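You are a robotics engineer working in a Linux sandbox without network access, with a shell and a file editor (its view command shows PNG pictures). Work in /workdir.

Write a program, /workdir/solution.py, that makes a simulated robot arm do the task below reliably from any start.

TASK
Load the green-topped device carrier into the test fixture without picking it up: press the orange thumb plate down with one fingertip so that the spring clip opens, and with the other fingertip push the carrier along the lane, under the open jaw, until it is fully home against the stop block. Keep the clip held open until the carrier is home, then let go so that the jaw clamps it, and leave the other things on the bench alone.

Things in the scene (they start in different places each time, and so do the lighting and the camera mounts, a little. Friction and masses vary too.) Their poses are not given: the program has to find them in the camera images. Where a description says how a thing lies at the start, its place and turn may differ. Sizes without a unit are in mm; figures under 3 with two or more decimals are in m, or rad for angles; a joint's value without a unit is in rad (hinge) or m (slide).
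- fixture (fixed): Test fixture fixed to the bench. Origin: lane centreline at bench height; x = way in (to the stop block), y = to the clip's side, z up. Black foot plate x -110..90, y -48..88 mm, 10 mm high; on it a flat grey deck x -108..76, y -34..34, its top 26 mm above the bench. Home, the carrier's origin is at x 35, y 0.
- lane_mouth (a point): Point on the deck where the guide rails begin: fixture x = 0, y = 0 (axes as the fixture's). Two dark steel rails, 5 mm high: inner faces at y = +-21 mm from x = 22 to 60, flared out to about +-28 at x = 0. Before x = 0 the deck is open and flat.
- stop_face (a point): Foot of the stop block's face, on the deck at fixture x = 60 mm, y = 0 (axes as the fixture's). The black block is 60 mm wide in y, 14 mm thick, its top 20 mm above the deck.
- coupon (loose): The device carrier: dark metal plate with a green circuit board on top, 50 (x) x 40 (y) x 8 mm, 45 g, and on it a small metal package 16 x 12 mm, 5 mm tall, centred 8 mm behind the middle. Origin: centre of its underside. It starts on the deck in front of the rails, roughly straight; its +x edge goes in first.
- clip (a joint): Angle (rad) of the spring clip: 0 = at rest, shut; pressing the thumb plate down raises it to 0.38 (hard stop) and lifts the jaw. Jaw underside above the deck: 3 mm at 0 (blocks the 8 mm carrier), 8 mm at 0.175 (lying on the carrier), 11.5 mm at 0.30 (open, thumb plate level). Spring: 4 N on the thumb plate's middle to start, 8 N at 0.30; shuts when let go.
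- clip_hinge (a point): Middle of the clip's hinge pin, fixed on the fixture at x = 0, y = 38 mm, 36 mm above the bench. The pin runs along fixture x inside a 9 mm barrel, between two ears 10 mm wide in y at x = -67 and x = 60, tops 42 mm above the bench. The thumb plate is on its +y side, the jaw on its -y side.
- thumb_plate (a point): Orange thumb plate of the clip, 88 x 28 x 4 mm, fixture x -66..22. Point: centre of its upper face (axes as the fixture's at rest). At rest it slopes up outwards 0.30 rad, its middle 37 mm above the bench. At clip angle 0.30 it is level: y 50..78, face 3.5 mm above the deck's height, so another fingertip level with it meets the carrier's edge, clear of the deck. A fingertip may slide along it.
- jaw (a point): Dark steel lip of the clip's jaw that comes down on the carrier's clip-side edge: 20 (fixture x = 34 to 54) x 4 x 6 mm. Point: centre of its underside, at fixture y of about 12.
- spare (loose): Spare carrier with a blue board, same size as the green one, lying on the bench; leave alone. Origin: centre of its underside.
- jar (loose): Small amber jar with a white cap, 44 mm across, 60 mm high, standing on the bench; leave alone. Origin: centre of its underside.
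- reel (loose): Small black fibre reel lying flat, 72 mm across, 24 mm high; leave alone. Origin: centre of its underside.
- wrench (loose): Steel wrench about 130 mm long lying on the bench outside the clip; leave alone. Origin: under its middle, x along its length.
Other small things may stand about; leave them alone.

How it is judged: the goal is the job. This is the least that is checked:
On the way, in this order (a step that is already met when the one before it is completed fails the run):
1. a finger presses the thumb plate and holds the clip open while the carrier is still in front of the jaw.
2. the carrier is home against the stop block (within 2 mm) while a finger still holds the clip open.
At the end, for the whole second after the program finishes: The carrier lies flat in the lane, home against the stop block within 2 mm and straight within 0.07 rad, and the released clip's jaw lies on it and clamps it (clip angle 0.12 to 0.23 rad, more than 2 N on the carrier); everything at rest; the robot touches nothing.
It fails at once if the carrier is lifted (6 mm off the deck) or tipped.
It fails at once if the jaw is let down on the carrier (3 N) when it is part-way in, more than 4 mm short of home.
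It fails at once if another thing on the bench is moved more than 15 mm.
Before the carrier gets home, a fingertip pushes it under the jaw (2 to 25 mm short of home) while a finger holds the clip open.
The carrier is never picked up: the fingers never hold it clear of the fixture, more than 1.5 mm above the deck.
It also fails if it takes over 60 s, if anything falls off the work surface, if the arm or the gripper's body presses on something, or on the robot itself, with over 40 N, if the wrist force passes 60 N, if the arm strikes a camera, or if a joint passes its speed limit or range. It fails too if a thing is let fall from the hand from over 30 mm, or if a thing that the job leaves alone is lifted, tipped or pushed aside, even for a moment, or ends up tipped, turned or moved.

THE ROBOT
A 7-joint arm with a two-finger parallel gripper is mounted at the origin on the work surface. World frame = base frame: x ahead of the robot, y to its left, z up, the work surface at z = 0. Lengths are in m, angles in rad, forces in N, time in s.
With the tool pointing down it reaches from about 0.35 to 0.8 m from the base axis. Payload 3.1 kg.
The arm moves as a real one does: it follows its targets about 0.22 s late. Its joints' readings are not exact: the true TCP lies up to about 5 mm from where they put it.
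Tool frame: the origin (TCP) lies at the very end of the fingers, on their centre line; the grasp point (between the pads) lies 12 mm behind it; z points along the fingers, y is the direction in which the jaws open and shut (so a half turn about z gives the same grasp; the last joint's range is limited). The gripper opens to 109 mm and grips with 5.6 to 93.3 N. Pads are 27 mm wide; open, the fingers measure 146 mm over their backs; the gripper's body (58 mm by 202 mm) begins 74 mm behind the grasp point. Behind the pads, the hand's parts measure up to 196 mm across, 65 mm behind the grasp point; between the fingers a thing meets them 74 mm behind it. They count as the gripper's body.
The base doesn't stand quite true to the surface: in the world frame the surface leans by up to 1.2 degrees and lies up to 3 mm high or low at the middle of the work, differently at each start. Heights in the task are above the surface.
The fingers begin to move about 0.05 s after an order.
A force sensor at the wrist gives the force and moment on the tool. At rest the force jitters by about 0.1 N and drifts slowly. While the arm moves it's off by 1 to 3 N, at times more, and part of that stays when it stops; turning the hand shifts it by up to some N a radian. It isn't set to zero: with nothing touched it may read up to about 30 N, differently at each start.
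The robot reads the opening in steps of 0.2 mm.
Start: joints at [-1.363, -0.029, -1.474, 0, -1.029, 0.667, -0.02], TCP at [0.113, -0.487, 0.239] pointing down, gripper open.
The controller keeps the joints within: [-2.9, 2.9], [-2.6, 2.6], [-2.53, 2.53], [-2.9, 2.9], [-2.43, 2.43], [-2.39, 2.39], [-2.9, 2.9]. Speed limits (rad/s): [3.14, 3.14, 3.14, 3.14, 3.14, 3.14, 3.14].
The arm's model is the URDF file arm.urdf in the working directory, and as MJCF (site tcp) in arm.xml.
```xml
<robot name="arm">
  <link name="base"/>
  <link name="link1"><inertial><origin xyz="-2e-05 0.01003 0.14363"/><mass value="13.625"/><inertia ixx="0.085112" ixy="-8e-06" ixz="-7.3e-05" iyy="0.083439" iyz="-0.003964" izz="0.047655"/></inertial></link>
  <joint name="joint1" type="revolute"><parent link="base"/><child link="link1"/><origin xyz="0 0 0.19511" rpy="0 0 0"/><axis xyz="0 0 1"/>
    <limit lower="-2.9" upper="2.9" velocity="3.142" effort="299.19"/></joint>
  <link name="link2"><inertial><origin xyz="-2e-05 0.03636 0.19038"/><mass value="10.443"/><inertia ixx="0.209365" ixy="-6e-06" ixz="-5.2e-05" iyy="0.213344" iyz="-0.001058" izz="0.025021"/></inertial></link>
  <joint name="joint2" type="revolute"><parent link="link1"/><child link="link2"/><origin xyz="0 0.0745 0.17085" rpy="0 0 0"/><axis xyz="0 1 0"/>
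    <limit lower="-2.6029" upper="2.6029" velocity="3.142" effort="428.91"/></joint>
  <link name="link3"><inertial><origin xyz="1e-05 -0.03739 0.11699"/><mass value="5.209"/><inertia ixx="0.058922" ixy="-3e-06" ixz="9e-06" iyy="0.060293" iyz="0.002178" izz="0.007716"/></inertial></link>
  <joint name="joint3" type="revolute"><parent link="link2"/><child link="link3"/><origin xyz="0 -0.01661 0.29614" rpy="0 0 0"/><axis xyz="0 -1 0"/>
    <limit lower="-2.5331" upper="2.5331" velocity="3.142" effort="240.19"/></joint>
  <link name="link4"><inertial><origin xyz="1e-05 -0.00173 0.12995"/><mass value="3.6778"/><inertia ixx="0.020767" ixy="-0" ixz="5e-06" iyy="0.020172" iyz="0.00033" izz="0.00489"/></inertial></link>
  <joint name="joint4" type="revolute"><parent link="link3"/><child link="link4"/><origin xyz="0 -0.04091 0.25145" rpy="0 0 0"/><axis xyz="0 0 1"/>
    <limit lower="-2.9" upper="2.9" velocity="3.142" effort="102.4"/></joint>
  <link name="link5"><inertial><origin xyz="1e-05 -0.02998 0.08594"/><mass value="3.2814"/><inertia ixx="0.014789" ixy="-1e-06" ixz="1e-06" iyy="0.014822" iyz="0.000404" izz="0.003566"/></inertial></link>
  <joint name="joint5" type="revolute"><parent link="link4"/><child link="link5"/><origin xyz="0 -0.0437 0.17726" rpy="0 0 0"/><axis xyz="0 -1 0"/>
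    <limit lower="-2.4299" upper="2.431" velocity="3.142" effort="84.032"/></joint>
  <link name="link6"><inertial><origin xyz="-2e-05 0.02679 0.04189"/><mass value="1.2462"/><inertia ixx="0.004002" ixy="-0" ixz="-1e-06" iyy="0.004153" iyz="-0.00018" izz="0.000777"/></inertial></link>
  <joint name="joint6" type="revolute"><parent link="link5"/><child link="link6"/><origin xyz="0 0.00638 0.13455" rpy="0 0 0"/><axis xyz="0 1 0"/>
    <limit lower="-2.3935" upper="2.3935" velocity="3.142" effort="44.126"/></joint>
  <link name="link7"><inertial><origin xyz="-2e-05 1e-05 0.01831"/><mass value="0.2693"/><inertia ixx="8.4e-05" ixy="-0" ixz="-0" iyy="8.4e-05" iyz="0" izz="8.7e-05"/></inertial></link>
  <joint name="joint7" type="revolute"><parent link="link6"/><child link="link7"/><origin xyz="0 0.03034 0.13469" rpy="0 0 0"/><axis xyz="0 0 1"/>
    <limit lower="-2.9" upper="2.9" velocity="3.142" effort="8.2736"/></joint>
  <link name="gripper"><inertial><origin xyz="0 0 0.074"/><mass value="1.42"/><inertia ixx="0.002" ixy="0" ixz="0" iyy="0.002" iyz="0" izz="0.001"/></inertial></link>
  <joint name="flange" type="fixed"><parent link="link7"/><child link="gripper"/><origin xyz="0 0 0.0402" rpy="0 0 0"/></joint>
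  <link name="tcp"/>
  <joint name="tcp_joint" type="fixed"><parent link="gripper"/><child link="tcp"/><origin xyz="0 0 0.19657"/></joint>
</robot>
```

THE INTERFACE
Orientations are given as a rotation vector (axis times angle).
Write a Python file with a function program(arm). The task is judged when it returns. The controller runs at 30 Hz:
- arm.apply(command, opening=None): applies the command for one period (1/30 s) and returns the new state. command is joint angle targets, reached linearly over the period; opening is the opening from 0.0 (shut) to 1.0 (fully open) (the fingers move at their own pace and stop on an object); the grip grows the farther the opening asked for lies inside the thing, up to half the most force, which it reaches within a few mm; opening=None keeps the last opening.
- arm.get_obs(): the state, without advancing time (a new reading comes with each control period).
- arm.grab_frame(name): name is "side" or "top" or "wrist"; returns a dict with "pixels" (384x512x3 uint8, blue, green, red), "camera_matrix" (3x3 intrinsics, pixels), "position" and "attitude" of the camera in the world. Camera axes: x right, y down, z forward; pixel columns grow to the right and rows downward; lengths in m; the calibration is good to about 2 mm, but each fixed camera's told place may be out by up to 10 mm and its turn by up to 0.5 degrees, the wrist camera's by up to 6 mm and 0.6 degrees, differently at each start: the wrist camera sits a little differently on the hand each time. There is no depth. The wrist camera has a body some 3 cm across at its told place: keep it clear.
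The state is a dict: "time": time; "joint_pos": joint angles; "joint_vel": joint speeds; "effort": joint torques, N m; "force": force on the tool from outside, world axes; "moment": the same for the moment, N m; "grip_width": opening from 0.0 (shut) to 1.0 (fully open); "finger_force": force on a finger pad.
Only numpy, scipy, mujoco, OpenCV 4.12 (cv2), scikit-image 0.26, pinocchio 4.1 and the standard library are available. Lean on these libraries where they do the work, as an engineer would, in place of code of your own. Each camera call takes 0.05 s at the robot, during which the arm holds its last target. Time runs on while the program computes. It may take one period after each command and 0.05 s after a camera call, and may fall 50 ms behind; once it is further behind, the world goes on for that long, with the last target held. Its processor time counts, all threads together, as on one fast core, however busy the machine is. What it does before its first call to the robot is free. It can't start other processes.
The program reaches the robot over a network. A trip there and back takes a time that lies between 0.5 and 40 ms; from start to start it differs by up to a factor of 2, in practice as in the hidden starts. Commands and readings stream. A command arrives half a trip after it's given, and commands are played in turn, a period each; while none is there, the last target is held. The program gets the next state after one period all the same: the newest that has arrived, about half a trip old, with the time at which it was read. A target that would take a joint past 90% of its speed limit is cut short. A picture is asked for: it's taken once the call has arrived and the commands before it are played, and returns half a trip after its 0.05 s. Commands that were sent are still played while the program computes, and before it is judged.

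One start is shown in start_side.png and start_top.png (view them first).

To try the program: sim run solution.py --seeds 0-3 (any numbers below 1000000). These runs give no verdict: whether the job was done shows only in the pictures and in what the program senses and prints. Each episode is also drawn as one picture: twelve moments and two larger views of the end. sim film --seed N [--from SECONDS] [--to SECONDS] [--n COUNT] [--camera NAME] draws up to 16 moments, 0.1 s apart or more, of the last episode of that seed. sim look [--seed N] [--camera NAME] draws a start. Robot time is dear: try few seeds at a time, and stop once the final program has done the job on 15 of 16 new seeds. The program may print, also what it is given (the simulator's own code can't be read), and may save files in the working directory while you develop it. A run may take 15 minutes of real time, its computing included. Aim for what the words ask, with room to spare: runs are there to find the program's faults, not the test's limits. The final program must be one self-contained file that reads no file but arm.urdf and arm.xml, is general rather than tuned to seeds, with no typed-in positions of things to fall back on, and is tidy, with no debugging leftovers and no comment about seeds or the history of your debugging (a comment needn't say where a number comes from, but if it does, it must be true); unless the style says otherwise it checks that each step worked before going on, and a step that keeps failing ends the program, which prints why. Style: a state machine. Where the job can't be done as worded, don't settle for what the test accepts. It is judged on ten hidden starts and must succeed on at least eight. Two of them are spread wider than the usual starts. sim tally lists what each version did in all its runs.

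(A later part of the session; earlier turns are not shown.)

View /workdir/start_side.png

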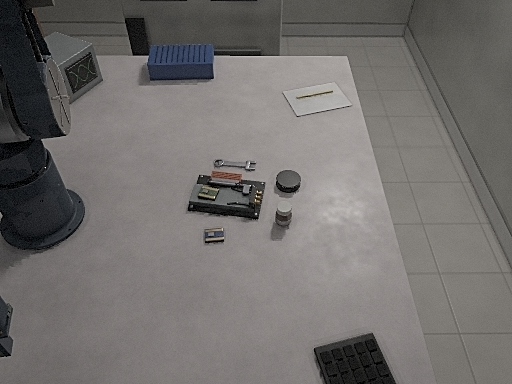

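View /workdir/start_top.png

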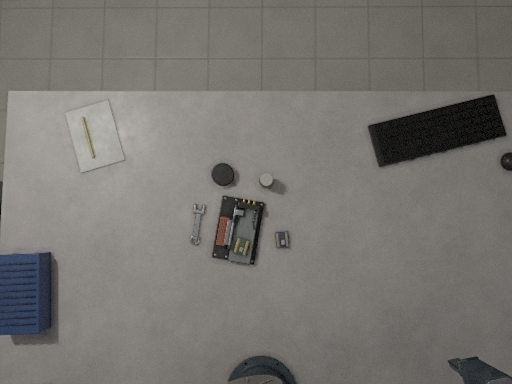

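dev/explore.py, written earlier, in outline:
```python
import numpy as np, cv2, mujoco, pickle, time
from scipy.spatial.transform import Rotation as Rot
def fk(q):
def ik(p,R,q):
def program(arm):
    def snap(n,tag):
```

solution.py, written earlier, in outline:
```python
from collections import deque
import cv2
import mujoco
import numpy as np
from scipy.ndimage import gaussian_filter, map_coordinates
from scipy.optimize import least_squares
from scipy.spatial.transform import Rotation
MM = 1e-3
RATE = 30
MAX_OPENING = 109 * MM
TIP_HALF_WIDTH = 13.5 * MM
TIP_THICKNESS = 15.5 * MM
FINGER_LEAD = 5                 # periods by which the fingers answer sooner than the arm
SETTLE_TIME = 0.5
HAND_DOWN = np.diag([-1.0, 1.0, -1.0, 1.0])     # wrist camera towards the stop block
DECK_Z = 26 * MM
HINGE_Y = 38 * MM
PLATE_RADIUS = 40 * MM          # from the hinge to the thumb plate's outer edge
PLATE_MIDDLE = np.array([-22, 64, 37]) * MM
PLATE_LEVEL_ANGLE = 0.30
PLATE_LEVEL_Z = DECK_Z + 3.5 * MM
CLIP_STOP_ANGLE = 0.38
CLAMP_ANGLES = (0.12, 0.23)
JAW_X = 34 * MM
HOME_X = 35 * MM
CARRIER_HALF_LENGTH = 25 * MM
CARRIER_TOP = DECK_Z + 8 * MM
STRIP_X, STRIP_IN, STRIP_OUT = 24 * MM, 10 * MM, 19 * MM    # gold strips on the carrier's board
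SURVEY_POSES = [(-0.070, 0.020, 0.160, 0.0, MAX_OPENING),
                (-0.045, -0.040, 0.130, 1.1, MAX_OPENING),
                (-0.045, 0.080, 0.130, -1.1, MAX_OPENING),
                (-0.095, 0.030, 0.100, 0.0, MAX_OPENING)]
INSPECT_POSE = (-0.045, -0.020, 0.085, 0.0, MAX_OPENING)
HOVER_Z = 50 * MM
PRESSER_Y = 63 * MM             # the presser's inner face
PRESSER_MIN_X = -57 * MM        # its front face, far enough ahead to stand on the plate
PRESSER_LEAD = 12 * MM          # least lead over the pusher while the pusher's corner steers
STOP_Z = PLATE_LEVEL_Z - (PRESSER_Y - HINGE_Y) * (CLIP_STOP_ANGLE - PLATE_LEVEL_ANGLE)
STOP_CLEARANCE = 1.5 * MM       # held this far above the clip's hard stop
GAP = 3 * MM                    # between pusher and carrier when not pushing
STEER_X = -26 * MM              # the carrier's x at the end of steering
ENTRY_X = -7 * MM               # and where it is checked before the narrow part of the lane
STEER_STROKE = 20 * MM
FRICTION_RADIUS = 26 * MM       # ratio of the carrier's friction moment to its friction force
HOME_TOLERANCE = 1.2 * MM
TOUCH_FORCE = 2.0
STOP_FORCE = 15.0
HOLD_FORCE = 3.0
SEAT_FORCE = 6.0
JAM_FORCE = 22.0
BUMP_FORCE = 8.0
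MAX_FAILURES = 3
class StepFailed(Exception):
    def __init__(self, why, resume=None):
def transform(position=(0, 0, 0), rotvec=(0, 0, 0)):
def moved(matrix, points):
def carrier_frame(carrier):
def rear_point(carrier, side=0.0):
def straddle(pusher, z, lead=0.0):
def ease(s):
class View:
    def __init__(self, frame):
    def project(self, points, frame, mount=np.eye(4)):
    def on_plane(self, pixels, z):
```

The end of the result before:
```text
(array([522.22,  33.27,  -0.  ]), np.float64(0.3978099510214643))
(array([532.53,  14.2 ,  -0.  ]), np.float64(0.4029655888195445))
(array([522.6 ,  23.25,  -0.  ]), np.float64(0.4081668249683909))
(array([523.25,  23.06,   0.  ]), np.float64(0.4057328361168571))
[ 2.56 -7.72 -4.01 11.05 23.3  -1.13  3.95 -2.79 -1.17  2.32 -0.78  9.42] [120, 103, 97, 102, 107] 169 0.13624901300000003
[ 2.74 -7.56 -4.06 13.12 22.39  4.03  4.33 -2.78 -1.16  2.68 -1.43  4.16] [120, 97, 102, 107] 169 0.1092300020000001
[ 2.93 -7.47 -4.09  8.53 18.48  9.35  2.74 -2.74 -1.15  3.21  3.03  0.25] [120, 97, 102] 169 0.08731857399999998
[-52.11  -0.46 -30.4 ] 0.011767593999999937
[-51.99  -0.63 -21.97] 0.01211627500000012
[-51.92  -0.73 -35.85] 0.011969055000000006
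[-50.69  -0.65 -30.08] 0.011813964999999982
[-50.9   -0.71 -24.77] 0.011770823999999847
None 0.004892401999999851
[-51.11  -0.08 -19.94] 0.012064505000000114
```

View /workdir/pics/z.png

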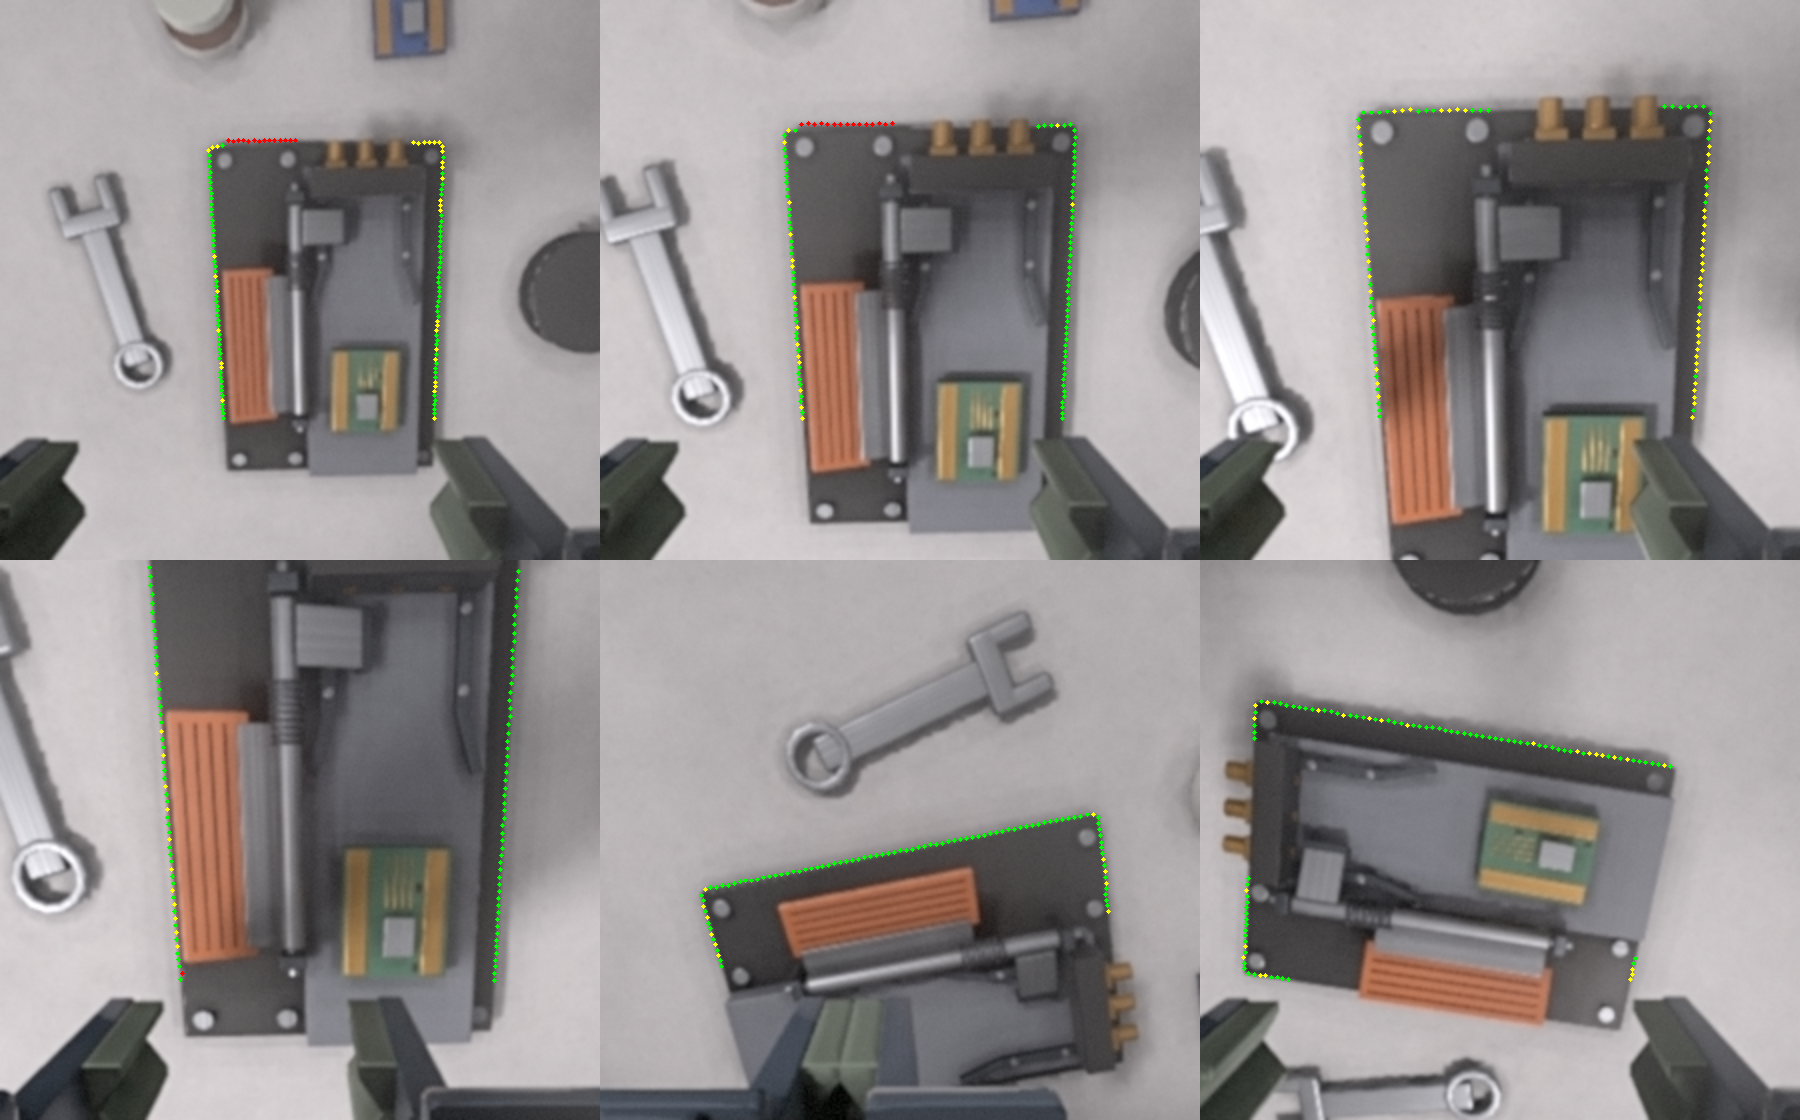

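```bash
cd /workdir; cat > dev/tail.py <<'E'

import pickle, time as _t
class _Arm:
    def __init__(s,a): s.a=a; s.frames=[]; s.rows=[]; s.L=None; s.tag=''
    def get_obs(s): return s.a.get_obs()
    def grab_frame(s,n):
        f=s.a.grab_frame(n); s.frames.append(dict(f,name=n,tag=s.tag,obs=s.a.get_obs(),target=s.L.robot.target)); return f
    def apply(s,q,o=None):
        st=s.a.apply(q,o); r=s.L.robot; s.rows.append((s.tag,r.target.copy(),r.frame,r.force_zero,np.array(q),st)); return st
def program(arm):
    cv2.setNumThreads(1); np.set_printoptions(precision=1,suppress=True,linewidth=160)
    A=_Arm(arm); L=Loader(A); A.L=L
    import functools
    for n in 'find_fixture survey approach open_clip advance push_home release inspect'.split():
        def w(f,n=n):
            @functools.wraps(f)
            def g():
                A.tag=n
                try: return f()
                finally: print(' ',n,'t=%.1f'%L.robot.state['time'],'car',None if L.carrier is None else L.carrier*1e3,'hand',None if L.robot.target is None else L.robot.target*1e3,'F',L.robot.force(5))
            return g
        setattr(L,n,w(getattr(L,n)))
    L.run()
    name='data/r_%d.pkl'%(_t.time()%1e6); print(name)
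    pickle.dump((A.frames,A.rows,L.fixture,L.mount,L.hold_z),open(name,'wb'))
E
cat > dev/run.sh <<'E'
cd /workdir; cat solution.py dev/tail.py > dev/logged.py; sim run dev/logged.py --seeds $1
E
cat > dev/tr.py <<'E'
import sys,pickle; sys.path.insert(0,'.'); sys.path.insert(0,'dev')
from solution import *
from explore import fk
np.set_printoptions(precision=1,suppress=True,linewidth=160,floatmode='fixed')
fr,rows,F,m,hz=pickle.load(open(sys.argv[1],'rb'))
t0,t1,k=float(sys.argv[2]),float(sys.argv[3]),int(sys.argv[4])
for tag,tg,frame,z,q,st in rows[::k]:
    if t0<st['time']<t1: print('%.2f'%st['time'],tag[:7],tg*1e3,moved(np.linalg.inv(frame),fk(st['joint_pos'])[0])*1e3,(st['force']-z)@frame[:3,:3],'%.1f %.1f'%(st['grip_width']*109,st['finger_force']))
E
sh dev/run.sh 1
```

```text
seed 1: ran (32.57 s, 0.24 s of it while the program computed)
  peaks (forces smoothed over 0.04 s; joint_speed as a share of its limit): {'wrist_N': 31.38, 'joint_speed': 0.65}
  printed:
      find_fixture t=0.0 car None hand None F [0. 0. 0.]
      survey t=8.6 car None hand [-95.  30. 100.   0. 109.] F [0.6 1.1 0.1]
      approach t=10.8 car [-50.8  -0.8 -22.7] hand [ -80.7   34.9   50.  -324.6   68.4] F [0.  0.1 0.3]
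      open_clip t=15.7 car [-50.8  -0.8 -22.7] hand [ -80.7   34.9   30.4 -324.6   68.4] F [-2.7 -2.5  7.7]
      advance t=17.8 car [-44.4  -0.2 -40. ] hand [ -72.9   33.4   30.4 -204.5   66.1] F [-4.1 -1.6  6.8]
      advance t=20.7 car [-44.4  -0.2 -40. ] hand [ -59.9   33.3   30.4 -218.8   66.9] F [-13.9   0.1  18.3]
    advance: the carrier is not seen on the deck
      advance t=24.5 car [-44.4  -0.2 -40. ] hand [ -59.9   33.3   30.4 -218.8   66.9] F [-12.4  -1.6  15.7]
    advance: the carrier is not seen on the deck
      advance t=28.2 car [-37.1   0.3 -40.1] hand [ -59.9   33.3   30.4 -218.8   66.9] F [-11.3  -1.7  14.7]
      advance t=31.2 car [-36.2   0.4 -42. ] hand [ -59.9   33.3   30.4 -218.8   66.9] F [-10.   -1.3  13.3]
    advance: the carrier did not advance freely
    Giving up in advance: the carrier did not advance freely
    data/r_214116.pkl
seed 1 drawn, picture: /workdir/pics/film_2_1.png
1 run
```

```bash
cd /workdir; python dev/tr.py data/r_214116.pkl 11.3 21 3; cat > dev/fr.py <<'E'
import sys,pickle,cv2,numpy as np
fr=pickle.load(open(sys.argv[1],'rb'))[0][int(sys.argv[2]):][:8]
im=[cv2.resize(f['pixels'][:290,110:370],None,fx=1.7,fy=1.7,interpolation=cv2.INTER_CUBIC) for f in fr]
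im+=[im[0]*0]*(8-len(im))
cv2.imwrite('pics/z.png',np.vstack([np.hstack(im[:4]),np.hstack(im[4:])]))
E
python dev/fr.py data/r_214116.pkl 4
```

View /workdir/pics/z.png

```text
11.38 open_cl [ -80.7   34.9   44.7 -324.6   68.4] [-80.6  34.8  47.3] [ 0.3 -0.1  0.2] 68.3 0.0
11.47 open_cl [ -80.7   34.9   43.7 -324.6   68.4] [-80.7  34.8  46.2] [-0.1 -0.2 -0.0] 68.3 0.0
11.57 open_cl [ -80.7   34.9   42.7 -324.6   68.4] [-80.7  34.8  45.2] [-0.0 -0.1  0.1] 68.3 0.0
11.68 open_cl [ -80.7   34.9   41.7 -324.6   68.4] [-80.7  34.8  44.2] [-0.1 -0.3  0.2] 68.3 0.1
11.78 open_cl [ -80.7   34.9   41.0 -324.6   68.4] [-80.6  34.9  43.5] [-0.6  0.2  2.6] 68.3 1.3
11.88 open_cl [ -80.7   34.9   39.9 -324.6   68.4] [-80.7  35.0  42.5] [-0.7  0.5  2.9] 68.3 1.4
11.97 open_cl [ -80.7   34.9   38.1 -324.6   68.4] [-80.6  35.0  41.5] [-0.7  0.5  3.2] 68.3 1.5
12.07 open_cl [ -80.7   34.9   36.5 -324.6   68.4] [-80.6  35.1  40.4] [-0.6  0.9  3.2] 68.3 1.6
12.18 open_cl [ -80.7   34.9   35.8 -324.6   68.4] [-80.6  35.1  38.9] [-0.8  1.2  3.7] 68.3 1.8
12.28 open_cl [ -80.7   34.9   35.5 -324.6   68.4] [-80.6  35.1  37.4] [-0.5  1.1  3.7] 68.5 2.0
12.38 open_cl [ -80.7   34.9   35.2 -324.6   68.4] [-80.6  35.1  36.4] [-0.7  0.8  4.0] 68.3 2.0
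12.47 open_cl [ -80.7   34.9   34.9 -324.6   68.4] [-80.6  35.1  35.9] [-0.9  0.9  4.4] 68.3 2.1
12.57 open_cl [ -80.7   34.9   34.6 -324.6   68.4] [-80.6  35.1  35.5] [-0.8  0.9  4.6] 68.3 2.1
12.68 open_cl [ -80.7   34.9   34.3 -324.6   68.4] [-80.6  35.0  35.1] [-0.7  0.8  4.7] 68.3 2.2
12.78 open_cl [ -80.7   34.9   34.0 -324.6   68.4] [-80.6  35.0  34.8] [-1.0  0.7  4.6] 68.3 2.2
12.88 open_cl [ -80.7   34.9   33.7 -324.6   68.4] [-80.6  35.0  34.5] [-0.9  0.7  4.6] 68.3 2.3
12.97 open_cl [ -80.7   34.9   33.4 -324.6   68.4] [-80.6  35.0  34.2] [-0.9  0.2  4.7] 68.3 2.3
13.07 open_cl [ -80.7   34.9   33.1 -324.6   68.4] [-80.6  34.9  33.9] [-1.1  0.5  5.0] 68.3 2.4
13.18 open_cl [ -80.7   34.9   32.8 -324.6   68.4] [-80.6  34.9  33.6] [-1.1  0.2  4.9] 68.3 2.4
13.28 open_cl [ -80.7   34.9   32.5 -324.6   68.4] [-80.6  34.9  33.3] [-1.3 -0.0  5.1] 68.3 2.5
13.38 open_cl [ -80.7   34.9   32.2 -324.6   68.4] [-80.6  34.9  33.0] [-1.1 -0.1  5.3] 68.3 2.5
13.47 open_cl [ -80.7   34.9   31.9 -324.6   68.4] [-80.6  34.8  32.7] [-1.5 -0.4  5.4] 68.3 2.6
13.57 open_cl [ -80.7   34.9   31.6 -324.6   68.4] [-80.6  34.8  32.4] [-1.5 -0.5  5.5] 68.3 2.7
13.68 open_cl [ -80.7   34.9   31.3 -324.6   68.4] [-80.6  34.8  32.1] [-1.5 -0.8  5.7] 68.3 2.8
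13.78 open_cl [ -80.7   34.9   31.0 -324.6   68.4] [-80.6  34.7  31.9] [-1.4 -0.8  5.6] 68.3 2.8
13.88 open_cl [ -80.7   34.9   30.7 -324.6   68.4] [-80.5  34.7  31.6] [-1.6 -1.3  6.0] 68.3 2.9
13.97 open_cl [ -80.7   34.9   30.4 -324.6   68.4] [-80.5  34.6  31.3] [-1.6 -1.5  6.1] 68.3 3.0
14.07 open_cl [ -80.7   34.9   30.1 -324.6   68.4] [-80.5  34.6  31.0] [-1.8 -1.3  6.3] 68.3 3.1
14.18 open_cl [ -80.7   34.9   29.8 -324.6   68.4] [-80.5  34.6  30.8] [-1.9 -1.7  6.5] 68.3 3.1
14.28 open_cl [ -80.7   34.9   29.5 -324.6   68.4] [-80.5  34.5  30.5] [-2.1 -1.8  6.6] 68.3 3.2
14.38 open_cl [ -80.7   34.9   29.2 -324.6   68.4] [-80.5  34.5  30.2] [-2.3 -2.0  6.9] 68.3 3.3
14.47 open_cl [ -80.7   34.9   28.9 -324.6   68.4] [-80.5  34.4  30.0] [-2.2 -1.9  6.8] 68.3 3.4
14.57 open_cl [ -80.7   34.9   28.6 -324.6   68.4] [-80.5  34.3  29.7] [-2.3 -2.1  7.1] 68.3 3.4
14.68 open_cl [ -80.7   34.9   28.3 -324.6   68.4] [-80.5  34.3  29.4] [-2.3 -2.4  7.0] 68.3 3.5
14.78 open_cl [ -80.7   34.9   28.0 -324.6   68.4] [-80.5  34.2  29.1] [-2.4 -2.6  7.3] 68.3 3.6
14.88 open_cl [ -80.7   34.9   27.7 -324.6   68.4] [-80.5  34.2  28.9] [-2.7 -2.6  8.8] 68.3 4.3
14.97 open_cl [ -80.7   34.9   27.4 -324.6   68.4] [-80.4  34.2  28.9] [-3.2 -2.3 11.1] 68.3 5.3
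15.07 open_cl [ -80.7   34.9   27.1 -324.6   68.4] [-80.4  34.2  28.9] [-3.5 -1.8 13.2] 68.3 6.5
15.18 open_cl [ -80.7   34.9   26.8 -324.6   68.4] [-80.4  34.2  28.9] [-4.1 -1.5 15.7] 68.3 7.6
15.28 open_cl [ -80.7   34.9   30.4 -324.6   68.4] [-80.4  34.2  28.9] [-4.6 -1.1 17.5] 68.3 8.6
15.38 open_cl [ -80.7   34.9   30.4 -324.6   68.4] [-80.4  34.2  28.9] [-4.5 -1.5 16.6] 68.3 8.2
15.47 open_cl [ -80.7   34.9   30.4 -324.6   68.4] [-80.4  34.2  28.9] [-3.5 -2.2 10.9] 68.3 5.3
15.57 open_cl [ -80.7   34.9   30.4 -324.6   68.4] [-80.5  34.2  29.0] [-2.8 -2.5  8.1] 68.3 3.9
15.68 open_cl [ -80.7   34.9   30.4 -324.6   68.4] [-80.5  34.2  29.0] [-2.7 -2.6  7.7] 68.3 3.7
15.78 advance [ -80.7   34.9   30.4 -324.6   68.4] [-80.5  34.2  29.1] [-2.4 -2.5  7.4] 68.3 3.6
15.88 advance [ -80.7   34.9   30.4 -324.6   68.4] [-80.5  34.2  29.1] [-2.5 -2.6  7.4] 68.3 3.6
15.97 advance [ -80.4   34.8   30.4 -321.3   68.4] [-80.5  34.2  29.1] [-2.4 -2.5  7.5] 68.3 3.6
16.07 advance [ -79.0   34.6   30.4 -305.9   68.1] [-80.5  34.2  29.1] [-2.5 -2.5  7.3] 68.3 3.6
16.18 advance [ -76.9   34.3   30.4 -282.4   67.6] [-80.3  34.2  29.4] [-2.8 -2.0  7.0] 68.3 3.4
16.27 advance [ -74.5   34.0   30.4 -255.6   67.1] [-79.8  34.0  29.8] [-2.6 -1.7  6.8] 68.3 3.4
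16.38 advance [ -72.2   33.7   30.4 -230.5   66.6] [-78.9  33.9  29.7] [-3.9 -2.5  7.3] 67.9 3.4
16.48 advance [ -70.6   33.5   30.4 -211.8   66.3] [-77.7  33.8  29.5] [-5.3 -2.5  7.2] 67.4 3.8
16.57 advance [ -69.9   33.4   30.4 -204.5   66.1] [-76.4  33.7  29.3] [-5.4 -2.1  7.5] 67.0 3.8
16.68 advance [ -69.9   33.4   30.4 -204.5   66.1] [-75.2  33.7  29.1] [-6.1 -1.8  7.7] 66.5 3.9
16.77 advance [ -69.9   33.4   30.4 -204.5   66.1] [-74.7  33.7  29.0] [-6.9 -2.0  9.4] 66.3 4.8
16.88 advance [ -69.9   33.4   30.4 -204.5   66.1] [-74.4  33.7  29.0] [-7.1 -1.7  8.9] 66.1 4.5
16.98 advance [ -69.9   33.4   30.4 -204.5   66.1] [-74.3  33.7  29.0] [-7.0 -1.8  8.8] 66.1 4.5
17.07 advance [ -69.9   33.4   30.4 -204.5   66.1] [-74.2  33.7  29.0] [-7.1 -1.9  8.9] 66.1 4.6
17.18 advance [ -70.9   33.4   30.4 -204.5   66.1] [-74.2  33.7  29.0] [-7.0 -1.7  8.7] 66.1 4.5
17.27 advance [ -72.4   33.4   30.4 -204.5   66.1] [-74.1  33.7  29.1] [-7.1 -1.5  9.0] 66.1 4.4
17.38 advance [ -72.9   33.4   30.4 -204.5   66.1] [-74.1  33.7  29.0] [-6.6 -1.9  8.4] 66.1 4.3
17.48 advance [ -72.9   33.4   30.4 -204.5   66.1] [-74.1  33.7  29.1] [-5.1 -2.2  7.1] 66.1 3.6
17.57 advance [ -72.9   33.4   30.4 -204.5   66.1] [-74.1  33.7  29.3] [-4.9 -2.1  6.8] 66.1 3.6
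17.68 advance [ -72.9   33.4   30.4 -204.5   66.1] [-74.1  33.7  29.3] [-4.5 -1.8  6.8] 66.1 3.5
17.77 advance [ -72.9   33.4   30.4 -204.5   66.1] [-74.1  33.7  29.3] [-4.1 -1.6  6.8] 66.1 3.4
17.97 advance [ -73.2   33.4   30.4 -206.2   66.1] [-74.1  33.7  29.3] [-3.9 -1.6  6.8] 66.1 3.4
18.07 advance [ -75.9   33.7   30.4 -223.1   66.3] [-74.1  33.7  29.3] [-3.9 -1.5  7.0] 66.1 3.4
18.17 advance [ -77.9   33.9   30.4 -235.2   66.4] [-74.3  33.7  29.3] [-3.1 -1.1  6.7] 66.1 3.3
18.27 advance [ -77.5   33.9   30.4 -234.9   66.4] [-74.8  33.8  29.5] [-0.8  0.3  6.2] 66.3 3.1
18.37 advance [ -76.5   33.8   30.4 -234.2   66.4] [-75.2  33.9  29.8] [0.4 1.3 6.0] 66.3 3.0
18.47 advance [ -75.0   33.8   30.4 -233.0   66.4] [-75.4  33.9  29.9] [0.2 1.6 6.0] 66.3 2.9
18.57 advance [ -73.1   33.7   30.4 -231.5   66.5] [-75.5  34.0  29.9] [0.1 1.7 6.0] 66.5 3.0
18.67 advance [ -71.0   33.7   30.4 -229.8   66.5] [-75.5  33.9  29.7] [-1.0  1.7  5.7] 66.5 3.0
18.77 advance [ -68.6   33.6   30.4 -228.0   66.6] [-75.3  33.9  29.4] [-2.7  0.8  6.4] 66.5 3.2
18.87 advance [ -66.2   33.5   30.4 -226.1   66.7] [-75.0  33.9  29.1] [-5.4 -1.2  7.1] 66.5 3.4
18.97 advance [ -63.8   33.5   30.4 -224.2   66.7] [-74.0  34.2  29.0] [-6.8 -0.5  9.6] 66.5 4.9
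19.07 advance [ -61.6   33.4   30.4 -222.5   66.8] [-73.0  34.4  29.0] [-9.6 -1.0 12.4] 66.5 6.4
19.17 advance [ -59.7   33.4   30.4 -221.0   66.8] [-72.2  34.5  29.1] [-12.1  -1.0  15.1] 66.7 7.6
19.27 advance [ -58.3   33.3   30.4 -219.9   66.9] [-71.2  34.7  29.1] [-13.6  -0.9  17.2] 66.7 8.8
19.37 advance [ -57.3   33.3   30.4 -219.1   66.9] [-70.3  34.8  29.1] [-15.2  -0.9  19.4] 66.7 9.9
19.47 advance [ -56.9   33.3   30.4 -218.8   66.9] [-69.6  34.9  29.1] [-16.8  -0.9  21.3] 67.0 10.7
19.57 advance [ -56.9   33.3   30.4 -218.8   66.9] [-69.6  34.9  29.1] [-18.5  -1.3  23.2] 67.0 11.7
19.67 advance [ -56.9   33.3   30.4 -218.8   66.9] [-69.6  34.9  29.1] [-19.4  -1.3  24.1] 67.0 12.1
19.77 advance [ -56.9   33.3   30.4 -218.8   66.9] [-69.6  34.9  29.1] [-19.7  -1.4  23.9] 67.0 12.2
19.87 advance [ -56.9   33.3   30.4 -218.8   66.9] [-69.6  34.9  29.1] [-19.7  -1.4  24.2] 67.0 12.2
19.97 advance [ -56.9   33.3   30.4 -218.8   66.9] [-69.6  34.9  29.1] [-19.7  -1.3  24.2] 67.0 12.3
20.07 advance [ -57.9   33.3   30.4 -218.8   66.9] [-69.6  34.9  29.1] [-20.0  -1.4  24.4] 67.0 12.3
20.17 advance [ -59.4   33.3   30.4 -218.8   66.9] [-69.6  34.9  29.1] [-19.9  -1.3  24.1] 67.0 12.3
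20.27 advance [ -59.9   33.3   30.4 -218.8   66.9] [-69.6  34.9  29.1] [-19.2  -1.5  23.8] 67.0 12.1
20.37 advance [ -59.9   33.3   30.4 -218.8   66.9] [-69.3  34.9  29.1] [-17.0  -2.0  20.8] 67.0 10.6
20.47 advance [ -59.9   33.3   30.4 -218.8   66.9] [-69.2  34.9  29.1] [-16.3  -1.8  19.6] 67.0 10.1
20.57 advance [ -59.9   33.3   30.4 -218.8   66.9] [-68.3  35.0  29.1] [-14.0  -0.0  18.2] 67.0 9.3
20.67 advance [ -59.9   33.3   30.4 -218.8   66.9] [-68.3  35.0  29.1] [-13.8   0.1  18.1] 67.0 9.3
```

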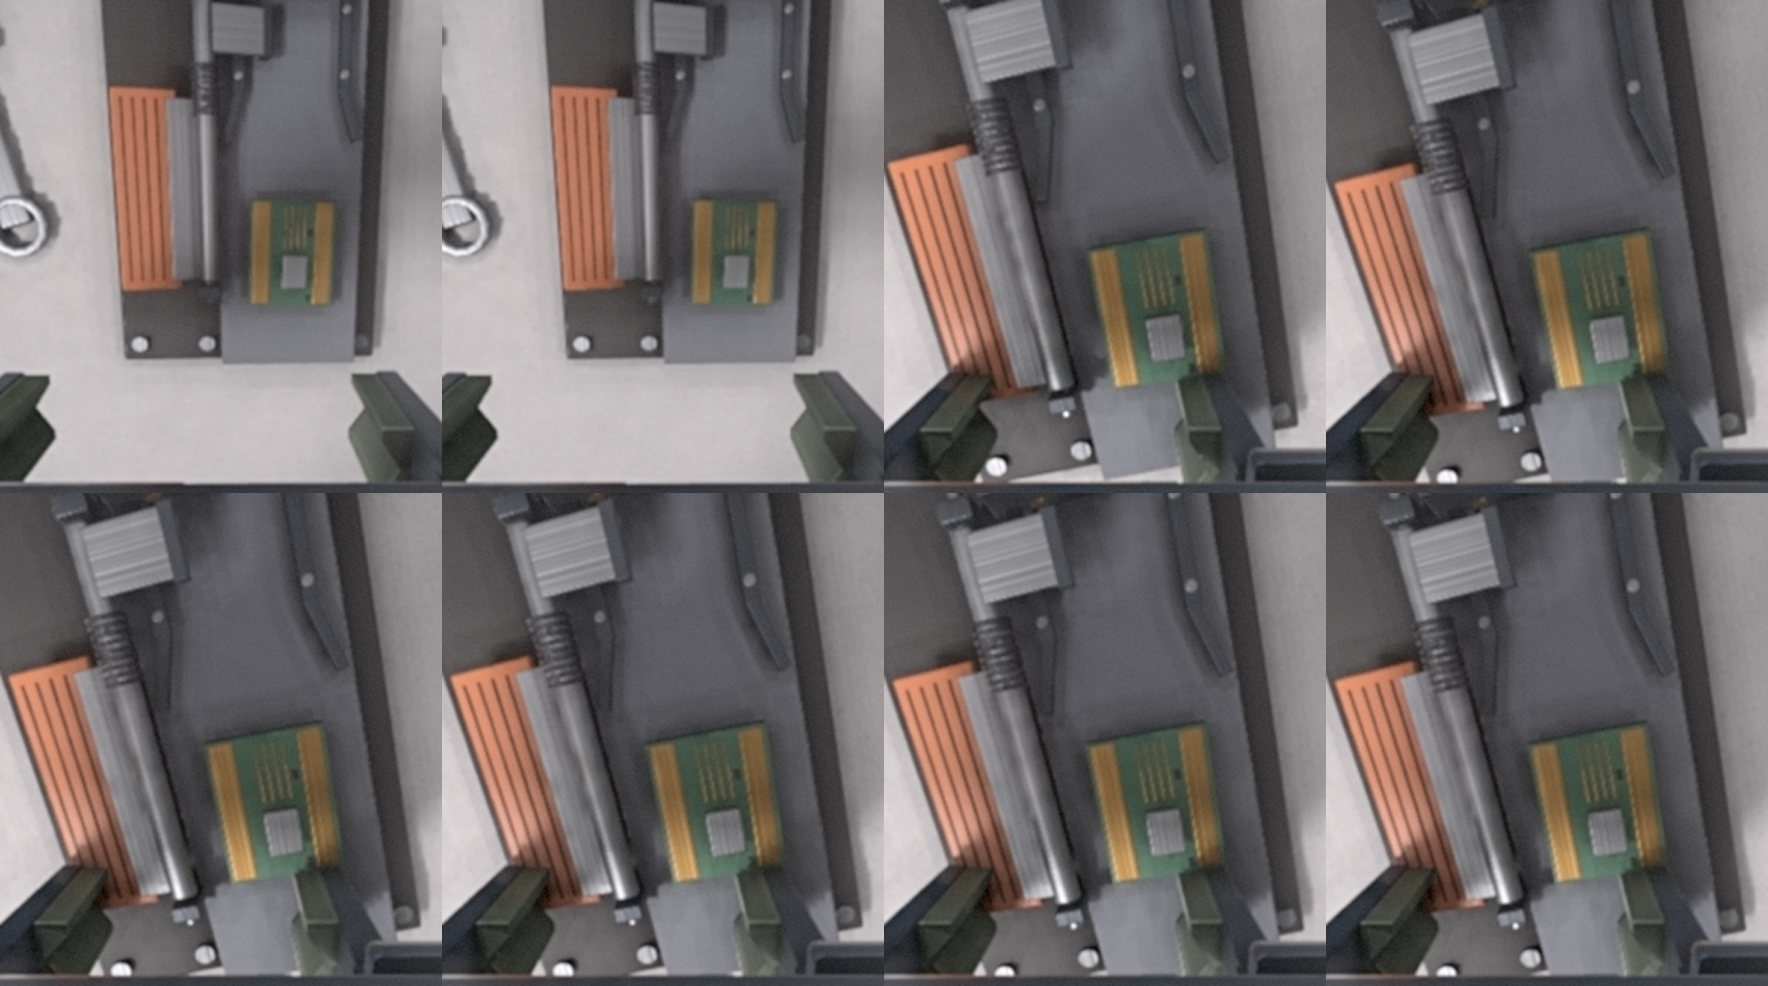

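```bash
cd /workdir; cat > dev/id.py <<'E'
import sys,pickle; sys.path.insert(0,'.'); sys.path.insert(0,'dev')
from solution import *
from explore import fk,M,D
np.set_printoptions(precision=2,suppress=True,linewidth=200,floatmode='fixed')
fr,rows,F,m,hz=pickle.load(open(sys.argv[1],'rb'))
t=np.array([r[5]['time'] for r in rows]);Q=np.array([r[4] for r in rows]);q=np.array([r[5]['joint_pos'] for r in rows])
f=np.array([r[5]['force'] for r in rows]);mo=np.array([r[5]['moment'] for r in rows]);ef=np.array([r[5]['effort'] for r in rows])
i0=np.searchsorted(t,11.2);f-=f[i0-8:i0].mean(0);mo-=mo[i0-8:i0].mean(0)
# free-space lag model
from scipy.signal import lfilter
best=[]
for d in range(0,8):
  for a in np.arange(.1,1.01,.025):
   for order in (1,2):
    y=Q-Q[0]
    for _ in range(order): y=lfilter([a],[1,a-1],y,axis=0)
    y=np.vstack([np.zeros((d,7)),y])[:len(Q)]+Q[0]
    best.append((np.abs(y-q)[20:i0,:6].mean(),d,a,order,y))
best.sort(key=lambda b:b[0]);print([b[:4] for b in best[:4]]);Y=best[0][4]
tau=[];J=np.zeros((6,7))
for i in range(len(t)):
    p,R=fk(q[i]);mujoco.mj_jacSite(M,D,J[:3],J[3:],0)
    tg=rows[i][1]; r=R@np.array([-.01,tg[4]/2+.012,0])
    tau.append(J.T@np.r_[f[i],np.cross(r,f[i])])
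tau=np.array(tau);e=(q-Y)
for j in range(7):
    A=np.c_[tau[i0:,j],np.ones(len(t)-i0)];c=np.linalg.lstsq(A,e[i0:,j],rcond=None)[0];print(j,'K',1/c[0],'off mrad',c[1]*1e3,'rms',np.std(A@c-e[i0:,j])*1e3,np.std(e[i0:,j])*1e3)
print(q[i0])
for i in range(i0,len(t),9): print('%.1f'%t[i],e[i]*1e3,tau[i],f[i]@F[:3,:3],mo[i]@F[:3,:3])
E
python dev/id.py data/r_214116.pkl
```

```text
[(np.float64(0.000844130037285612), 5, np.float64(0.27499999999999997), 1), (np.float64(0.000846704441497521), 3, np.float64(0.29999999999999993), 2), (np.float64(0.000870139357691949), 4, np.float64(0.35), 2), (np.float64(0.0008957345752471462), 4, np.float64(0.22499999999999998), 1)]
0 K 1346.328368022435 off mrad 0.538390670181284 rms 0.6888323595119678 1.2252164991192356
1 K 8101.791698140771 off mrad 1.1083396418326763 rms 1.012659924438141 1.0242227887188737
2 K 1435.7507321255584 off mrad -1.749339976568937 rms 0.8789682868618824 1.295354662381676
3 K 940.7199758073796 off mrad -0.38190043033755594 rms 0.6301599757970866 1.7564285754796467
4 K 671.3239722599511 off mrad 1.2336270750088145 rms 0.8060381418415369 4.089304813456947
5 K 407.05230392579944 off mrad -1.3762234824757105 rms 1.183621699388375 5.616429511991281
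6 K -273.12630882837533 off mrad 0.13903605189962043 rms 1.0415898213835009 1.4463208920549409
[ 0.01 -0.02 -1.87  0.00 -0.95  0.37 -0.08]
11.2 [-0.02  0.08  0.26 -0.04  0.08 -0.06 -0.00] [-0.03 -0.12  0.14 -0.02  0.03 -0.02  0.00] [ 0.01 -0.08  0.24] [-0.01 -0.01  0.01]
11.5 [-0.04  0.07  0.02 -0.04  0.09 -0.07  0.00] [-0.11 -0.02  0.08 -0.10  0.11 -0.09  0.01] [ 0.13 -0.30 -0.13] [-0.00 -0.01  0.01]
11.8 [-0.04 -0.20  0.42  0.15 -0.14  0.52 -0.24] [ 0.04 -0.92  0.73  0.09 -0.23  0.25 -0.03] [-0.66  0.29  2.51] [0.17 0.09 0.04]
12.1 [ 0.19  0.09  0.04  0.32  0.07  0.14 -0.18] [ 0.26 -1.17  0.93  0.33 -0.30  0.33 -0.05] [-0.69  0.81  3.23] [0.36 0.07 0.06]
12.4 [ 0.16 -0.01  0.15  0.32 -0.09  0.16 -0.04] [ 0.27 -1.61  1.35  0.38 -0.29  0.36 -0.05] [-0.76  0.86  4.27] [0.38 0.04 0.05]
12.7 [ 0.13 -0.09  0.09  0.24 -0.03  0.10 -0.07] [ 0.13 -1.89  1.64  0.26 -0.23  0.33 -0.05] [-0.83  0.56  4.84] [0.34 0.11 0.06]
13.0 [ 0.10 -0.02  0.05  0.14  0.04 -0.01  0.04] [-0.07 -1.81  1.52  0.04 -0.31  0.39 -0.05] [-1.14  0.19  4.77] [0.27 0.12 0.05]
13.3 [ 0.06 -0.01  0.07  0.04  0.08 -0.07  0.08] [-0.22 -2.08  1.88 -0.07 -0.13  0.26 -0.03] [-0.95 -0.21  5.12] [0.16 0.16 0.05]
13.6 [ 0.01 -0.04  0.14 -0.10  0.09 -0.05  0.10] [-0.50 -2.23  2.04 -0.35 -0.10  0.25 -0.03] [-1.18 -0.79  5.44] [0.06 0.20 0.04]
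13.9 [-0.05 -0.10  0.24 -0.25  0.09 -0.01  0.10] [-0.79 -2.38  2.16 -0.64 -0.13  0.29 -0.03] [-1.54 -1.36  5.85] [-0.05  0.26  0.05]
14.2 [-0.11 -0.16  0.36 -0.42  0.09  0.04  0.12] [-1.04 -2.62  2.33 -0.89 -0.22  0.37 -0.04] [-1.99 -1.80  6.55] [-0.19  0.31  0.04]
14.5 [-0.15 -0.22  0.48 -0.68  0.11  0.06  0.12] [-1.12 -2.72  2.43 -0.96 -0.20  0.37 -0.04] [-2.05 -1.97  6.77] [-0.26  0.36  0.03]
14.8 [-0.20 -0.29  0.61 -0.95  0.11  0.11  0.14] [-1.52 -3.00  2.71 -1.34 -0.18  0.37 -0.03] [-2.42 -2.77  7.41] [-0.34  0.39  0.01]
15.1 [-0.18 -0.95  1.58 -1.02 -0.44  1.51  0.20] [-1.34 -5.39  4.68 -1.02 -0.61  0.90 -0.10] [-3.73 -1.96 13.74] [-0.28  0.72  0.02]
15.4 [-0.17  0.34  0.79 -1.02  0.78  0.69  0.21] [-1.29 -5.69  4.84 -0.96 -0.81  1.08 -0.13] [-4.17 -1.71 14.76] [-0.27  0.82  0.03]
15.7 [-0.18  1.81 -1.14 -0.97  2.05 -2.08  0.11] [-1.40 -2.87  2.47 -1.25 -0.37  0.51 -0.05] [-2.67 -2.42  7.39] [-0.33  0.42  0.04]
16.0 [-0.17  1.80 -1.22 -0.96  2.03 -2.21  0.13] [-1.45 -2.94  2.61 -1.29 -0.25  0.43 -0.04] [-2.50 -2.60  7.38] [-0.32  0.39  0.03]
16.3 [-0.88  0.36 -0.94 -0.96 -0.01 -1.17 -2.96] [-1.23 -2.50  1.97 -1.13 -0.60  0.67 -0.07] [-2.90 -1.96  6.85] [-0.24  0.54  0.05]
16.6 [-1.33  0.22 -2.20 -1.51 -2.14  1.04  0.05] [-1.69 -2.00  0.72 -1.75 -1.80  1.60 -0.19] [-5.65 -2.26  7.49] [-0.25  1.16  0.14]
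16.9 [-1.39  0.05 -2.57 -1.61 -3.16  2.30  1.57] [-1.68 -2.17  0.46 -1.79 -2.45  2.14 -0.26] [-6.99 -1.86  8.87] [-0.22  1.47  0.11]
17.2 [-1.37  0.14 -2.47 -1.60 -3.11  2.43  0.33] [-1.54 -2.19  0.43 -1.65 -2.52  2.20 -0.27] [-7.01 -1.53  9.01] [-0.21  1.46  0.12]
17.5 [ 0.47  2.47 -0.15 -1.46 -0.04  2.80 -0.02] [-1.64 -1.86  0.79 -1.68 -1.48  1.34 -0.16] [-4.87 -2.36  6.64] [-0.27  0.97  0.14]
17.8 [ 0.87  2.33 -0.05 -1.22  0.68  2.12  0.09] [-1.25 -2.13  1.24 -1.23 -1.18  1.12 -0.14] [-3.98 -1.71  6.82] [-0.13  0.79  0.13]
18.2 [ 0.80  1.45 -0.89 -0.83  0.82  0.51  2.48] [-0.62 -2.50  2.03 -0.49 -0.49  0.59 -0.07] [-2.09 -0.80  6.64] [0.09 0.39 0.10]
18.5 [ 1.72  2.30  1.02 -0.01  2.84 -0.56 -0.76] [ 0.73 -2.54  2.41  0.95  0.05  0.16 -0.02] [0.19 1.66 5.89] [ 0.62 -0.18  0.06]
18.8 [-0.44  0.58 -1.63 -0.86 -1.15  0.17 -1.30] [-0.54 -1.79  0.79 -0.55 -1.38  1.25 -0.15] [-3.73 -0.17  6.33] [0.25 0.73 0.17]
19.1 [-1.33  0.32 -2.17 -1.98 -4.84  5.68  0.87] [-1.61 -2.96  0.21 -1.78 -3.94  3.40 -0.42] [-10.16  -0.80  12.93] [-0.24  2.26 -0.04]
19.4 [-1.83 -0.29 -2.47 -3.30 -8.29 10.86  2.86] [-2.29 -4.61  0.30 -2.53 -6.08  5.26 -0.65] [-15.37  -0.89  19.85] [-0.44  3.56 -0.20]
19.7 [ -2.35  -0.72  -2.76  -4.56 -10.64  14.35   4.74] [-3.08 -5.46  0.02 -3.40 -7.68  6.63 -0.81] [-19.39  -1.54  24.16] [-0.69  4.46 -0.38]
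20.0 [ -2.38  -0.61  -2.63  -4.70 -10.80  14.87   4.52] [-3.01 -5.33 -0.22 -3.36 -7.86  6.76 -0.83] [-19.66  -1.32  24.11] [-0.69  4.55 -0.33]
20.3 [-1.55  1.05 -1.09 -4.62 -9.23 15.38  4.41] [-3.06 -5.02 -0.09 -3.39 -7.23  6.24 -0.77] [-18.38  -1.80  22.48] [-0.74  4.26 -0.27]
20.6 [ 0.18  1.95 -0.39 -3.66 -6.22 12.37  3.16] [-1.50 -4.21  0.16 -1.71 -5.70  4.93 -0.61] [-13.84   0.47  18.30] [-0.15  3.12 -0.15]
21.2 [ 0.32  1.80 -0.57 -3.70 -6.04 12.16  3.26] [-1.76 -4.30  0.34 -1.95 -5.56  4.82 -0.60] [-13.79  -0.12  18.32] [-0.22  3.13 -0.17]
21.5 [ 0.90  1.52 -1.05 -2.24 -3.45  7.73  0.98] [ 0.10 -3.28  0.63  0.02 -3.68  3.22 -0.40] [-8.22  2.53 13.15] [0.46 1.80 0.03]
21.8 [ 2.15  2.05 -0.00  1.53  2.60 -1.43  0.61] [ 2.18 -2.57  2.69  2.45  0.49 -0.19  0.01] [2.30 4.33 5.21] [ 1.17 -0.64  0.01]
22.1 [ 2.01  2.04  2.05  1.23  5.25 -4.08  1.98] [ 1.13 -3.45  4.40  1.59  1.85 -1.20  0.14] [4.05 1.47 5.26] [ 0.58 -1.07 -0.13]
22.4 [ 0.95  0.19  0.23  1.19  3.55 -5.12  1.66] [ 1.13 -3.43  4.17  1.56  1.52 -0.94  0.11] [3.37 1.67 5.70] [ 0.62 -0.87 -0.10]
22.7 [-0.97  0.44 -1.26 -1.03 -0.57 -0.73  0.04] [-1.64 -2.49  1.71 -1.56 -0.93  0.95 -0.11] [-3.89 -2.60  7.25] [-0.31  0.77  0.11]
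23.0 [-1.30  0.38 -2.13 -1.82 -4.04  4.31  0.49] [-1.53 -3.15  0.76 -1.61 -3.31  2.91 -0.36] [-8.81 -0.98 12.32] [-0.20  1.96  0.05]
23.3 [-2.01 -0.35 -2.56 -3.74 -7.85  9.98  2.23] [-2.83 -4.58  0.48 -3.03 -5.72  4.97 -0.61] [-15.06  -2.16  19.17] [-0.61  3.45 -0.15]
23.6 [-2.27 -0.43 -2.56 -4.20 -8.85 11.63  2.52] [-3.10 -4.83  0.21 -3.36 -6.46  5.59 -0.69] [-16.83  -2.29  20.81] [-0.68  3.83 -0.16]
23.9 [-2.30 -0.40 -2.52 -4.22 -8.89 11.81  2.56] [-3.11 -4.76  0.09 -3.38 -6.56  5.67 -0.69] [-17.03  -2.25  20.82] [-0.72  3.85 -0.17]
24.2 [-0.22  2.13 -0.26 -3.82 -5.31 11.09  2.17] [-2.65 -3.86  0.19 -2.85 -5.13  4.44 -0.54] [-13.58  -2.19  16.62] [-0.51  2.91 -0.06]
24.5 [ 0.27  2.09 -0.39 -3.61 -4.45 10.17  1.91] [-2.27 -3.71  0.33 -2.44 -4.71  4.09 -0.50] [-12.38  -1.66  15.65] [-0.40  2.72 -0.04]
25.0 [ 0.28  1.65 -0.89 -3.28 -4.04  9.05  1.46] [-1.81 -3.70  0.68 -1.92 -4.17  3.65 -0.45] [-10.90  -1.03  14.83] [-0.20  2.40  0.00]
25.3 [ 1.43  2.01 -0.81 -0.43  0.55  1.23 -0.37] [ 0.90 -2.09  1.52  1.01 -0.62  0.67 -0.09] [-1.00  2.33  5.79] [0.79 0.14 0.10]
25.6 [ 1.98  1.80  1.48  1.18  4.81 -4.05  1.87] [ 1.31 -3.51  4.46  1.77  1.87 -1.22  0.14] [4.23 1.82 5.33] [ 0.64 -1.04 -0.11]
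25.9 [ 1.89  1.99  2.28  1.10  5.63 -4.55  2.12] [ 0.93 -3.80  4.96  1.45  2.20 -1.46  0.17] [4.53 0.89 5.55] [ 0.45 -1.10 -0.14]
26.2 [-0.20  0.17 -0.30  0.44  1.92 -4.27  1.17] [ 0.03 -3.18  3.49  0.35  0.82 -0.40  0.05] [ 1.02 -0.19  6.20] [ 0.20 -0.31 -0.04]
26.5 [-1.11  0.61 -1.87 -1.43 -1.71  0.72 -0.50] [-1.24 -2.02  0.90 -1.24 -1.50  1.37 -0.17] [-4.62 -1.49  7.01] [-0.08  0.99  0.18]
26.8 [-1.47  0.11 -2.28 -2.22 -5.24  6.03  1.03] [-2.04 -3.52  0.55 -2.17 -4.12  3.60 -0.44] [-10.98  -1.53  14.36] [-0.32  2.40 -0.01]
27.1 [-2.03 -0.43 -2.61 -3.56 -7.90  9.93  2.60] [-2.60 -4.66  0.55 -2.79 -5.70  4.96 -0.61] [-14.85  -1.71  19.29] [-0.53  3.39 -0.19]
27.4 [-2.09 -0.32 -2.47 -3.73 -8.15 10.60  2.54] [-2.80 -4.53  0.28 -3.01 -5.92  5.14 -0.63] [-15.45  -1.98  19.33] [-0.55  3.49 -0.18]
27.7 [-1.57  1.01 -1.19 -3.71 -7.23 11.13  3.05] [-2.74 -4.52  0.40 -2.93 -5.73  4.98 -0.61] [-14.99  -1.97  19.01] [-0.58  3.38 -0.16]
28.0 [ 0.29  2.19 -0.31 -3.20 -3.96  9.34  1.49] [-2.13 -3.54  0.42 -2.27 -4.32  3.76 -0.46] [-11.43  -1.60  14.65] [-0.36  2.52 -0.00]
28.6 [ 0.44  2.09 -0.44 -3.22 -3.73  9.11  1.57] [-2.24 -3.65  0.64 -2.36 -4.14  3.63 -0.44] [-11.19  -1.92  14.66] [-0.40  2.51 -0.01]
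28.9 [ 0.92  1.75 -1.00 -1.74 -1.21  3.92 -0.16] [ 0.07 -2.42  0.97  0.08 -1.92  1.73 -0.22] [-4.45  1.43  8.48] [0.48 0.91 0.14]
29.2 [ 2.24  2.53  1.32  1.31  3.72 -1.91  1.91] [ 1.79 -2.77  3.03  2.09  0.72 -0.36  0.03] [2.40 3.42 5.33] [ 1.00 -0.74 -0.05]
29.5 [ 1.03  0.66 -0.53  1.22  1.61 -3.17  0.84] [ 1.75 -2.40  2.35  1.97  0.21  0.02 -0.01] [1.39 3.60 5.22] [ 1.03 -0.46  0.02]
29.8 [-0.97  0.55 -2.02 -1.07 -2.88  2.59 -0.20] [-1.16 -2.86  0.88 -1.19 -2.68  2.38 -0.29] [-7.16 -0.60 10.68] [-0.14  1.52  0.07]
30.1 [-1.86 -0.39 -2.62 -2.98 -7.02  8.43  2.42] [-2.29 -4.52  0.83 -2.42 -5.05  4.43 -0.54] [-13.25  -1.44  17.98] [-0.40  3.02 -0.18]
30.4 [-1.95 -0.26 -2.44 -3.27 -7.50  9.54  2.49] [-2.39 -4.51  0.57 -2.55 -5.43  4.74 -0.58] [-14.10  -1.43  18.52] [-0.45  3.22 -0.17]
30.7 [-1.67  0.66 -1.53 -3.28 -7.07  9.99  2.79] [-2.40 -4.47  0.53 -2.57 -5.43  4.74 -0.58] [-14.11  -1.45  18.43] [-0.44  3.23 -0.17]
31.0 [ 0.40  2.27 -0.24 -2.72 -3.39  8.23  1.39] [-1.75 -3.30  0.57 -1.85 -3.74  3.28 -0.40] [-9.89 -1.17 13.22] [-0.22  2.20  0.01]
```

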